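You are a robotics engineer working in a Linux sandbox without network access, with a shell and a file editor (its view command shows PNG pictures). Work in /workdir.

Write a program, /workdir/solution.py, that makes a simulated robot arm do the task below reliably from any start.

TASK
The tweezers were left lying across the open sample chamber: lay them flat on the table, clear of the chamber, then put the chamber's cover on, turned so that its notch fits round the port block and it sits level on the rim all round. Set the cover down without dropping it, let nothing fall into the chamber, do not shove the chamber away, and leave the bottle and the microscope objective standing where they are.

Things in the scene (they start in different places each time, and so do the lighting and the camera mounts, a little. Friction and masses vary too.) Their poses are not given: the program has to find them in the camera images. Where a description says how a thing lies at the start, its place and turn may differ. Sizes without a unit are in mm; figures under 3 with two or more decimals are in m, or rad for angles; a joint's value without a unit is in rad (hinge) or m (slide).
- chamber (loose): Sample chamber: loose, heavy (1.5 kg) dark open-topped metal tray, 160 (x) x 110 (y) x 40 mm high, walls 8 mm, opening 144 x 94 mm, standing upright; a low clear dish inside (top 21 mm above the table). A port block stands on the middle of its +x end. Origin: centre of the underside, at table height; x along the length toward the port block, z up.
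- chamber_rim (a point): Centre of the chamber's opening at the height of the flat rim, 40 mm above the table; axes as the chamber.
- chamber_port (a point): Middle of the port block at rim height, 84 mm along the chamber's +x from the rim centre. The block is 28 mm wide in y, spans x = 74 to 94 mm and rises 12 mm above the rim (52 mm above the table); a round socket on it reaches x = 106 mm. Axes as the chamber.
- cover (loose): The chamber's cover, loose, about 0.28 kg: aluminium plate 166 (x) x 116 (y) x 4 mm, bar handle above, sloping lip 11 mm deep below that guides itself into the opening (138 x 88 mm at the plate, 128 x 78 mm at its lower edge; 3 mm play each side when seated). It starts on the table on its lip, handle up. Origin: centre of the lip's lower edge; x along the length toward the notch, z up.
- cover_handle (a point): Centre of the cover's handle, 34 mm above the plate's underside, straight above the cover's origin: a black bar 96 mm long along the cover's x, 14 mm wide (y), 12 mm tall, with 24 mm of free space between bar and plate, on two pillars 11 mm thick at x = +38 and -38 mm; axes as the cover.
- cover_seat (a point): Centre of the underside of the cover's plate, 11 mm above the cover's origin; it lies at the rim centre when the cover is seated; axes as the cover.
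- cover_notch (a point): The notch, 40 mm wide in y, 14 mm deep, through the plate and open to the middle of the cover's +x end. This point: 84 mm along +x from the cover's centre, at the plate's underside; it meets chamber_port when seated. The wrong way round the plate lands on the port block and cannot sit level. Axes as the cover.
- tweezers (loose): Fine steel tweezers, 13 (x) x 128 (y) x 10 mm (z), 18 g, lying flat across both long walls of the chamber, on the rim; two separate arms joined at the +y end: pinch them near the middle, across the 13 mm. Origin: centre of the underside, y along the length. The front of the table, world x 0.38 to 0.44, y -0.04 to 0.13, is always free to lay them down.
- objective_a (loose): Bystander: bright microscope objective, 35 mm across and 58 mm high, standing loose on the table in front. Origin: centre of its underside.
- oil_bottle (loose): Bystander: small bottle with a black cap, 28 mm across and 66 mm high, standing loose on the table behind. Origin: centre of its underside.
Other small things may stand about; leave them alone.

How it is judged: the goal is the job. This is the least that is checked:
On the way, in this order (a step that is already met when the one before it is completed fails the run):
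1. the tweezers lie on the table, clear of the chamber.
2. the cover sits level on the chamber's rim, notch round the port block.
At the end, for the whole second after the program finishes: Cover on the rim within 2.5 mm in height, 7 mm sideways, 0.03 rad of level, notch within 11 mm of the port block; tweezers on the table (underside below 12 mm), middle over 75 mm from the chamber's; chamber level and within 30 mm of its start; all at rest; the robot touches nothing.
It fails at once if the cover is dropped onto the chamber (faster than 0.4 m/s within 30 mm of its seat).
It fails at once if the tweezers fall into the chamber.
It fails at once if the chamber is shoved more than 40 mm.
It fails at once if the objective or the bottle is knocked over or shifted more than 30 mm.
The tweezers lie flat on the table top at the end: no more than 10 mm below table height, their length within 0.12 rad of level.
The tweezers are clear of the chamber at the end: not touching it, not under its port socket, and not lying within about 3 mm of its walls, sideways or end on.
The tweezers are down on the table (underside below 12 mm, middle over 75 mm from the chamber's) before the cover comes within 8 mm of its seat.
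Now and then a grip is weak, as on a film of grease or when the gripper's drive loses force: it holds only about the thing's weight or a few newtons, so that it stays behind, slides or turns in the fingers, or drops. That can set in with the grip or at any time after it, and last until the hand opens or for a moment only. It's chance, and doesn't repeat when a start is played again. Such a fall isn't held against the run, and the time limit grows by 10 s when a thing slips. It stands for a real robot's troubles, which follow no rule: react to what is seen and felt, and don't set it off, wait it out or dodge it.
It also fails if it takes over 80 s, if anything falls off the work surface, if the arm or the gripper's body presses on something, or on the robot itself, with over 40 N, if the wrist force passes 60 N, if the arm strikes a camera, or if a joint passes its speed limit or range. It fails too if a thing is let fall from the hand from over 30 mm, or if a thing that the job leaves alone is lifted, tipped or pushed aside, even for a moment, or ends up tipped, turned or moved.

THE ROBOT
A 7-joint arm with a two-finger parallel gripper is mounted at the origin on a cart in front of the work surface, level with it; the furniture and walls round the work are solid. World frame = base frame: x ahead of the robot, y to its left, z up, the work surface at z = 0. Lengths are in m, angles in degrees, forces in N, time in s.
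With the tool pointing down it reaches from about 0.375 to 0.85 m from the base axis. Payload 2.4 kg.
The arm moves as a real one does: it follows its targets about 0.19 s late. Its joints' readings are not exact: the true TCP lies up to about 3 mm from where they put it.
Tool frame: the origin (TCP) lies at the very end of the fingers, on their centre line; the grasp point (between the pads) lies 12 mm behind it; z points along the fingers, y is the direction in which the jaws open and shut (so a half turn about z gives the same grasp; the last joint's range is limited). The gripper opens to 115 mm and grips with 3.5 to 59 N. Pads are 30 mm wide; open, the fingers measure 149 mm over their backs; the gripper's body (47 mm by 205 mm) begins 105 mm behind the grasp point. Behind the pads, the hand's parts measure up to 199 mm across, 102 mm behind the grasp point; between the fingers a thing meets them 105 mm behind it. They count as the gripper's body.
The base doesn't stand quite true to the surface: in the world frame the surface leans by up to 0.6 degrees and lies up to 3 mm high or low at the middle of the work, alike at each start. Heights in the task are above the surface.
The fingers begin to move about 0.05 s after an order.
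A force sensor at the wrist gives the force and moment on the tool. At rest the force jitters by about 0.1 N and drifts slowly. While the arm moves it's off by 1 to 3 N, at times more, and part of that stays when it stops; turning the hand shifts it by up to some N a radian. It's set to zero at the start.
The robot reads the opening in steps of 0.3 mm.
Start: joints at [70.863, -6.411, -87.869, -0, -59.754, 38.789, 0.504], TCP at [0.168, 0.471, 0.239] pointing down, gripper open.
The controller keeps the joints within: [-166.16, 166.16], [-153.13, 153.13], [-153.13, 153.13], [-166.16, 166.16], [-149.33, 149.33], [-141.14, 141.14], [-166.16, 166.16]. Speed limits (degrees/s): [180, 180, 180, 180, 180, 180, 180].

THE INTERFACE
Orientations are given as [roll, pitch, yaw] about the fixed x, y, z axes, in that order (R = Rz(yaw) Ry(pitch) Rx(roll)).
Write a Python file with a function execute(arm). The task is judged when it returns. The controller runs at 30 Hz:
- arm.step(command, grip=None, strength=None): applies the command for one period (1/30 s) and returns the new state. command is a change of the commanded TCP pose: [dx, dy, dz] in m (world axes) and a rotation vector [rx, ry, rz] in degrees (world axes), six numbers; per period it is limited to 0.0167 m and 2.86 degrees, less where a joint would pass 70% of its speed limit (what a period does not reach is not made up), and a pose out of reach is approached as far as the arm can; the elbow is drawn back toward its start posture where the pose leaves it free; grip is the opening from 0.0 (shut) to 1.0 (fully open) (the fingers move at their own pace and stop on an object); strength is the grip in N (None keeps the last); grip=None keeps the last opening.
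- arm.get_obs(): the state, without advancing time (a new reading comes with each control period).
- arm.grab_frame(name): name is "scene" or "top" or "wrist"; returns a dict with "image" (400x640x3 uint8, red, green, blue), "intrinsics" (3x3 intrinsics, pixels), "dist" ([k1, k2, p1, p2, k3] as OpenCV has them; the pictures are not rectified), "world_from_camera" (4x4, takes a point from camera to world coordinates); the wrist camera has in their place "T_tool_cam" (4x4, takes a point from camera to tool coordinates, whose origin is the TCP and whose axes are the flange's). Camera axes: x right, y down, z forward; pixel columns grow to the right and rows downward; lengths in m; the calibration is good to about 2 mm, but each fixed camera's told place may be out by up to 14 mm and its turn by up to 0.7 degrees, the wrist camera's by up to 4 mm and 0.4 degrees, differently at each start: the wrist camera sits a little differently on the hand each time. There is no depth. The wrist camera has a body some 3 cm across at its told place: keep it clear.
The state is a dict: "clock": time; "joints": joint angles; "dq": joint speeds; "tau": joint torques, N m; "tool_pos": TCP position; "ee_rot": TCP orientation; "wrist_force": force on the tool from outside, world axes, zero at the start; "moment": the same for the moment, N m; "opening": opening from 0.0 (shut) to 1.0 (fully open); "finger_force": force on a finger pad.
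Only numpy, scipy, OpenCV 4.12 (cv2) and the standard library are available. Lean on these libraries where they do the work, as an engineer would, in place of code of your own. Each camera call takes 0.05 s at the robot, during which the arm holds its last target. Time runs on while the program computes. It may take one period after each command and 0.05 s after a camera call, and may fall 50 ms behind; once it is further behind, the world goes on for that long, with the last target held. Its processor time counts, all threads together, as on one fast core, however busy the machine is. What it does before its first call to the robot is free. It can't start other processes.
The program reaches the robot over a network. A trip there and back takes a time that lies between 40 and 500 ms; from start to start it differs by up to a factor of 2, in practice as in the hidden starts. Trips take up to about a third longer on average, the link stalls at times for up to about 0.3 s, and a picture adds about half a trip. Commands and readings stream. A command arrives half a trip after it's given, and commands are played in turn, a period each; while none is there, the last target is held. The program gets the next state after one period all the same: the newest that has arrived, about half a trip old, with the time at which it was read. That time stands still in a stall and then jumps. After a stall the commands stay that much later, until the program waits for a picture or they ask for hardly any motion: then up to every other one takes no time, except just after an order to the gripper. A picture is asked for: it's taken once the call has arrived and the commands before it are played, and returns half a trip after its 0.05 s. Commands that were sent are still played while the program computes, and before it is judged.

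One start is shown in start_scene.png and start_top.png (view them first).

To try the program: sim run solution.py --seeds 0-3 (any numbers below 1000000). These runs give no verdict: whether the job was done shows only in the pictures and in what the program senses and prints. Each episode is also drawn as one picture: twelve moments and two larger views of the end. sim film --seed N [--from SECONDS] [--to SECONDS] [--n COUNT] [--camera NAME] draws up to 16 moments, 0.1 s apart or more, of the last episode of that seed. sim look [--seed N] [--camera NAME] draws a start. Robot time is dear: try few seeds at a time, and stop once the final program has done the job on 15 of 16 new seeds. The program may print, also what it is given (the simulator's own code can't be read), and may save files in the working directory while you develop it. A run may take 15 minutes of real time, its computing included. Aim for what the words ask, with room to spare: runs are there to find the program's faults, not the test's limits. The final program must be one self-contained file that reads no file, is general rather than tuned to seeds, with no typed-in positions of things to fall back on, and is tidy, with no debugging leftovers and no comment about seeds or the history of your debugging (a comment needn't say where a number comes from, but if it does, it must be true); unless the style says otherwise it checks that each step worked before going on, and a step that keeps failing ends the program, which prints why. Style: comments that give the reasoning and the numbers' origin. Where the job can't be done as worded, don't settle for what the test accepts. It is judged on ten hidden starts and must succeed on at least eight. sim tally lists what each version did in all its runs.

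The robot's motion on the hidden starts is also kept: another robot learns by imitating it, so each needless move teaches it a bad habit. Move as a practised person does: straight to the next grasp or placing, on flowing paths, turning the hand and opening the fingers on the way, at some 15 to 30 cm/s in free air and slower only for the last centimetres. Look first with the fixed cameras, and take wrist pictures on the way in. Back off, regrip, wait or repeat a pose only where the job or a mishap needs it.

View /workdir/start_scene.png

View /workdir/start_top.png

```bash
cd /workdir; ls -la; sim --help; sim run --help; sim look --help; sim film --help; python3 -V; nproc
```

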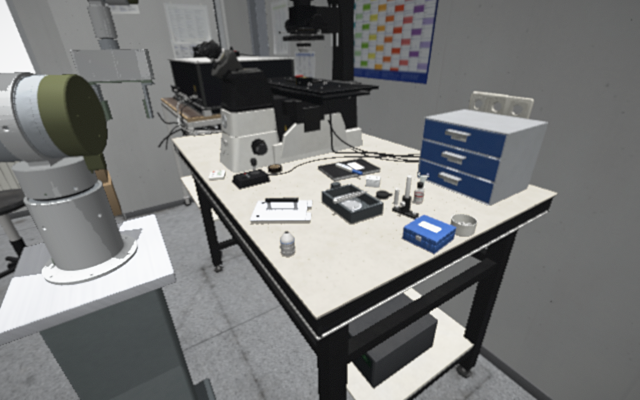

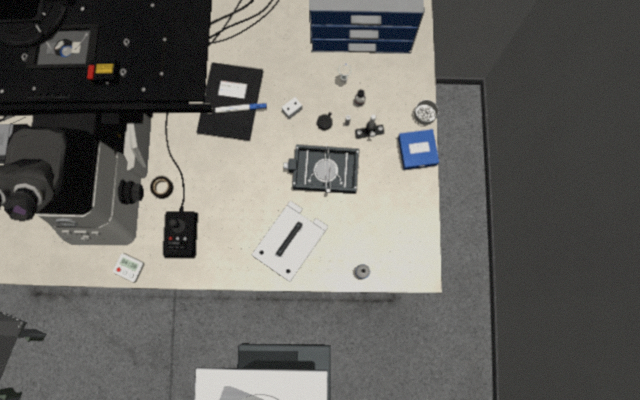

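```text
total 748
drwxr-xr-x  3 agent agent   4096 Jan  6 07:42 .
drwxr-xr-x 23 root  root    4096 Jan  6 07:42 ..
drwxr-xr-x  2 agent agent   4096 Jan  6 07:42 pics
-rw-r--r--  1 agent agent 330916 Jan  1  1970 start_scene.png
-rw-r--r--  1 agent agent 421094 Jan  1  1970 start_top.png
usage: sim [-h] {run,look,film,tally} ...

positional arguments:
  {run,look,film,tally}

options:
  -h, --help            show this help message and exit
usage: sim run [-h] [--seeds SEEDS] [--film] program

positional arguments:
  program

options:
  -h, --help     show this help message and exit
  --seeds SEEDS
  --film
usage: sim look [-h] [--seed SEED] [--camera CAMERA]

options:
  -h, --help       show this help message and exit
  --seed SEED
  --camera CAMERA
usage: sim film [-h] [--seed SEED] [--from START] [--to STOP] [--n N]
                [--camera CAMERA]

options:
  -h, --help       show this help message and exit
  --seed SEED
  --from START
  --to STOP
  --n N
  --camera CAMERA
Python 3.13.15
4
```

```bash
cd /workdir; ls pics; for s in 0 1 2 3 4 5; do sim look --seed $s --camera top; done; sim look --seed 0 --camera wrist; sim tally; ls pics; python3 -c "import matplotlib; print(1)"; pip list 2>/dev/null
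```

```text
picture: /workdir/pics/look_1.png
picture: /workdir/pics/look_2.png
picture: /workdir/pics/look_3.png
picture: /workdir/pics/look_4.png
picture: /workdir/pics/look_5.png
picture: /workdir/pics/look_6.png
picture: /workdir/pics/look_7.png
no runs yet
look_1.png
look_2.png
look_3.png
look_4.png
look_5.png
look_6.png
look_7.png
Traceback (most recent call last):
  File "<string>", line 1, in <module>
    import matplotlib; print(1)
    ^^^^^^^^^^^^^^^^^
ModuleNotFoundError: No module named 'matplotlib'
```

```bash
cd /workdir; python3 -c "
import cv2,numpy as np
ims=[cv2.imread(f'pics/look_{i}.png') for i in range(1,8)]
print([i.shape for i in ims])
c=[cv2.resize(i[20:320,140:460],None,fx=2,fy=2,interpolation=cv2.INTER_CUBIC) for i in ims[:6]]
cv2.imwrite('m.png',np.vstack([np.hstack(c[:3]),np.hstack(c[3:])]))"
```

View /workdir/m.png

View /workdir/pics/look_7.png

```text
[(400, 640, 3), (400, 640, 3), (400, 640, 3), (400, 640, 3), (400, 640, 3), (400, 640, 3), (400, 640, 3)]
```

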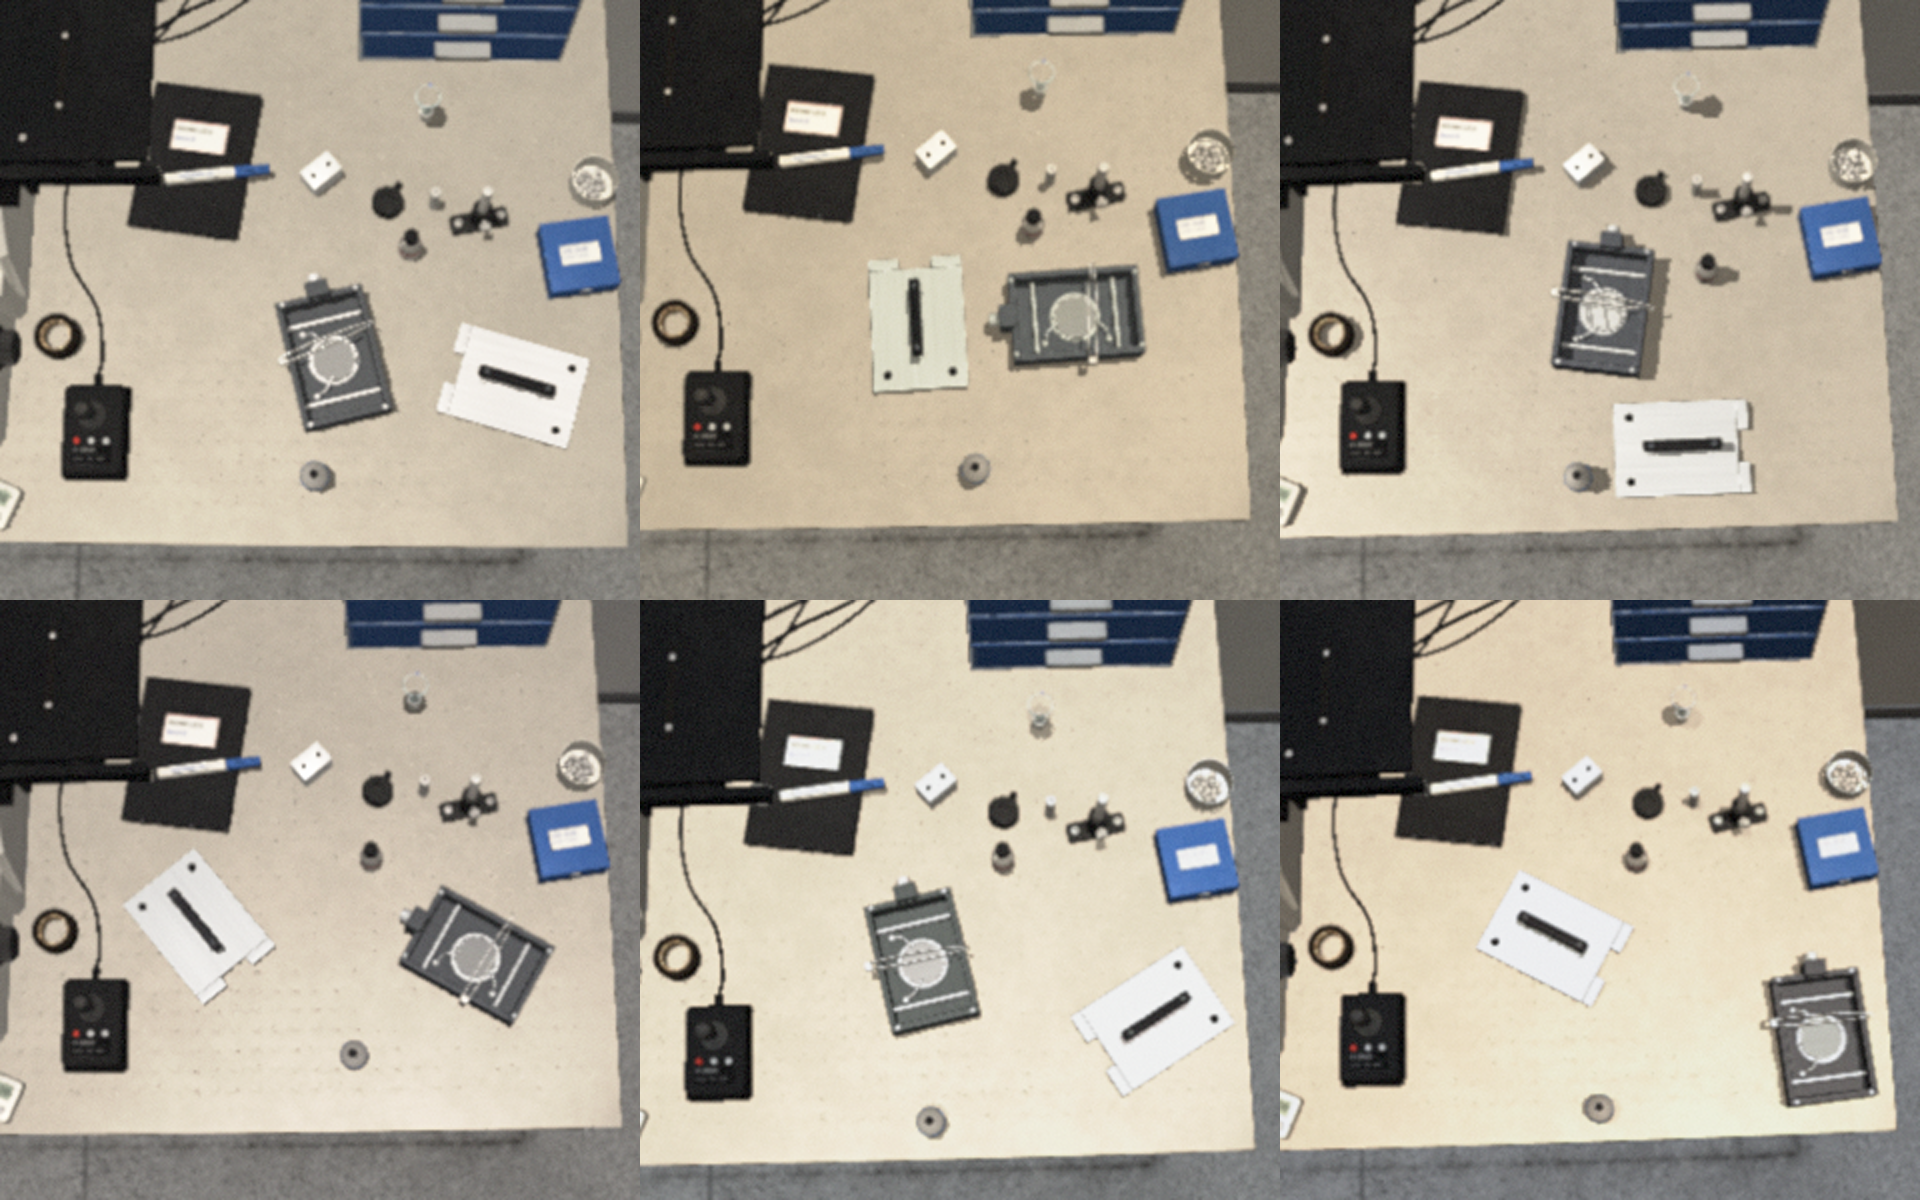

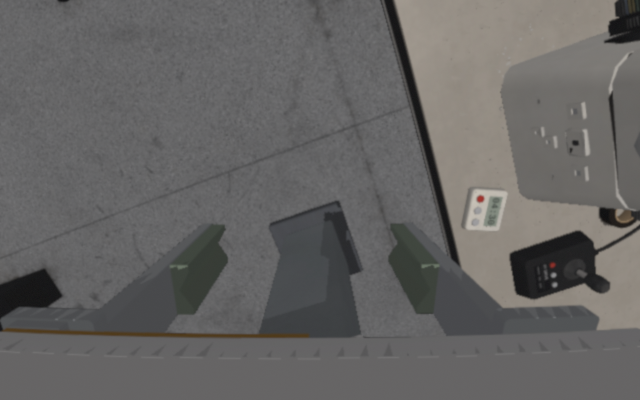

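```bash
cd /workdir; mkdir -p data; cat > probe0.py <<'E'
import numpy as np, pickle
def execute(arm):
    np.set_printoptions(precision=4,suppress=True)
    o=arm.get_obs(); print(o)
    F={}
    for n in ("top","scene","wrist"):
        F[n]=arm.grab_frame(n); print(n,{k:v for k,v in F[n].items() if k!='image'}); print(arm.get_obs()['clock'])
    for i in range(12):
        o=arm.step([0]*6); print(o['clock'],o['tool_pos'],o['wrist_force'])
    pickle.dump((F,o),open('data/p0.pkl','wb'))
E
sim run probe0.py --seeds 0; ls data; for s in $(seq 6 29); do sim look --seed $s --camera top; done | tail -1
```

```text
seed 0: ran (2.22 s)
  peaks (forces smoothed over 0.04 s; joint_speed as a share of its limit): {'wrist_N': 1.16, 'joint_speed': 0.01}
  printed:
    {'clock': 0.0, 'joints': array([ 70.8592,  -6.1059, -88.4794,   0.0769, -59.8907,  38.7727,
             0.5044]), 'dq': array([-0.2064,  1.134 , -1.5464,  0.172 , -0.5787,  0.3438,  0.0105]), 'tau': array([  0.2076, -34.4276,  39.0291,  -1.6876,   2.6639,   0.1278,
             0.0112]), 'tool_pos': array([0.1656, 0.4656, 0.23  ]), 'ee_rot': array([ 179.9329,   -1.0375, -109.6337]), 'wrist_force': array([0., 0., 0.]), 'moment': array([-0.0016, -0.001 , -0.0024]), 'finger_force': 0.0, 'opening': 1.001179327089837}
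    top {'intrinsics': array([[552.1984,   0.    , 323.2868],
           [  0.    , 552.1984, 205.6541],
           [  0.    ,   0.    ,   1.    ]]), 'dist': array([-0.1166,  0.    ,  0.    ,  0.    ,  0.    ]), 'world_from_camera': array([[-0.0031, -0.9807,  0.1956,  0.2932],
           [-1.    ,  0.0041,  0.0045, -0.1278],
           [-0.0052, -0.1956, -0.9807,  1.3538],
           [ 0.    ,  0.    ,  0.    ,  1.    ]])}
    0.1167
    scene {'intrinsics': array([[307.0042,   0.    , 316.2668],
           [  0.    , 307.0042, 201.2525],
           [  0.    ,   0.    ,   1.    ]]), 'dist': array([0.0077, 0.    , 0.    , 0.    , 0.    ]), 'world_from_camera': array([[ 0.8503, -0.2396,  0.4686,  0.1291],
           [-0.5253, -0.3301,  0.7843, -0.8117],
           [-0.0332, -0.913 , -0.4066,  0.4085],
           [ 0.    ,  0.    ,  0.    ,  1.    ]])}
    0.2667
    wrist {'intrinsics': array([[290.7672,   0.    , 317.0307],
           [  0.    , 290.7672, 200.063 ],
           [  0.    ,   0.    ,   1.    ]]), 'dist': array([-0.0429,  0.    ,  0.    ,  0.    ,  0.    ]), 'T_tool_cam': array([[-0.0008,  0.9683,  0.2496, -0.0773],
           [-1.    , -0.0007, -0.0006, -0.0088],
           [-0.0004, -0.2496,  0.9683, -0.1929],
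           [ 0.    ,  0.    ,  0.    ,  1.    ]])}
    0.4417
    0.475 [0.1654 0.4652 0.2294] [-0.0266 -0.4462 -1.0343]
    0.5167 [0.1655 0.4655 0.2299] [-0.13    0.0541 -0.4869]
    0.5417 [0.1655 0.4656 0.23  ] [-0.2405  0.0478 -0.2944]
    0.5833 [0.1655 0.4654 0.2297] [-0.8142  0.0404 -0.8498]
    0.6167 [0.1654 0.4652 0.2294] [-0.3837 -0.1661 -1.0093]
    0.6417 [0.1653 0.4651 0.2294] [-0.2313 -0.2281 -0.8827]
    0.675 [0.1654 0.4653 0.2295] [-0.6491 -0.0331 -0.5017]
    0.7083 [0.1655 0.4655 0.2298] [-0.593 -0.146 -0.214]
    0.7167 [0.1655 0.4655 0.2299] [-0.4022 -0.1009 -0.3339]
    0.7833 [0.1654 0.4653 0.2297] [-0.6433  0.0947 -0.4629]
    0.8 [0.1654 0.4653 0.2295] [-0.4388  0.1047 -0.8134]
    0.8333 [0.1654 0.4652 0.2295] [-0.2792 -0.0971 -0.6534]
seed 0 drawn, picture: /workdir/pics/film_1_0.png
1 run
p0.pkl
picture: /workdir/pics/look_31.png
```

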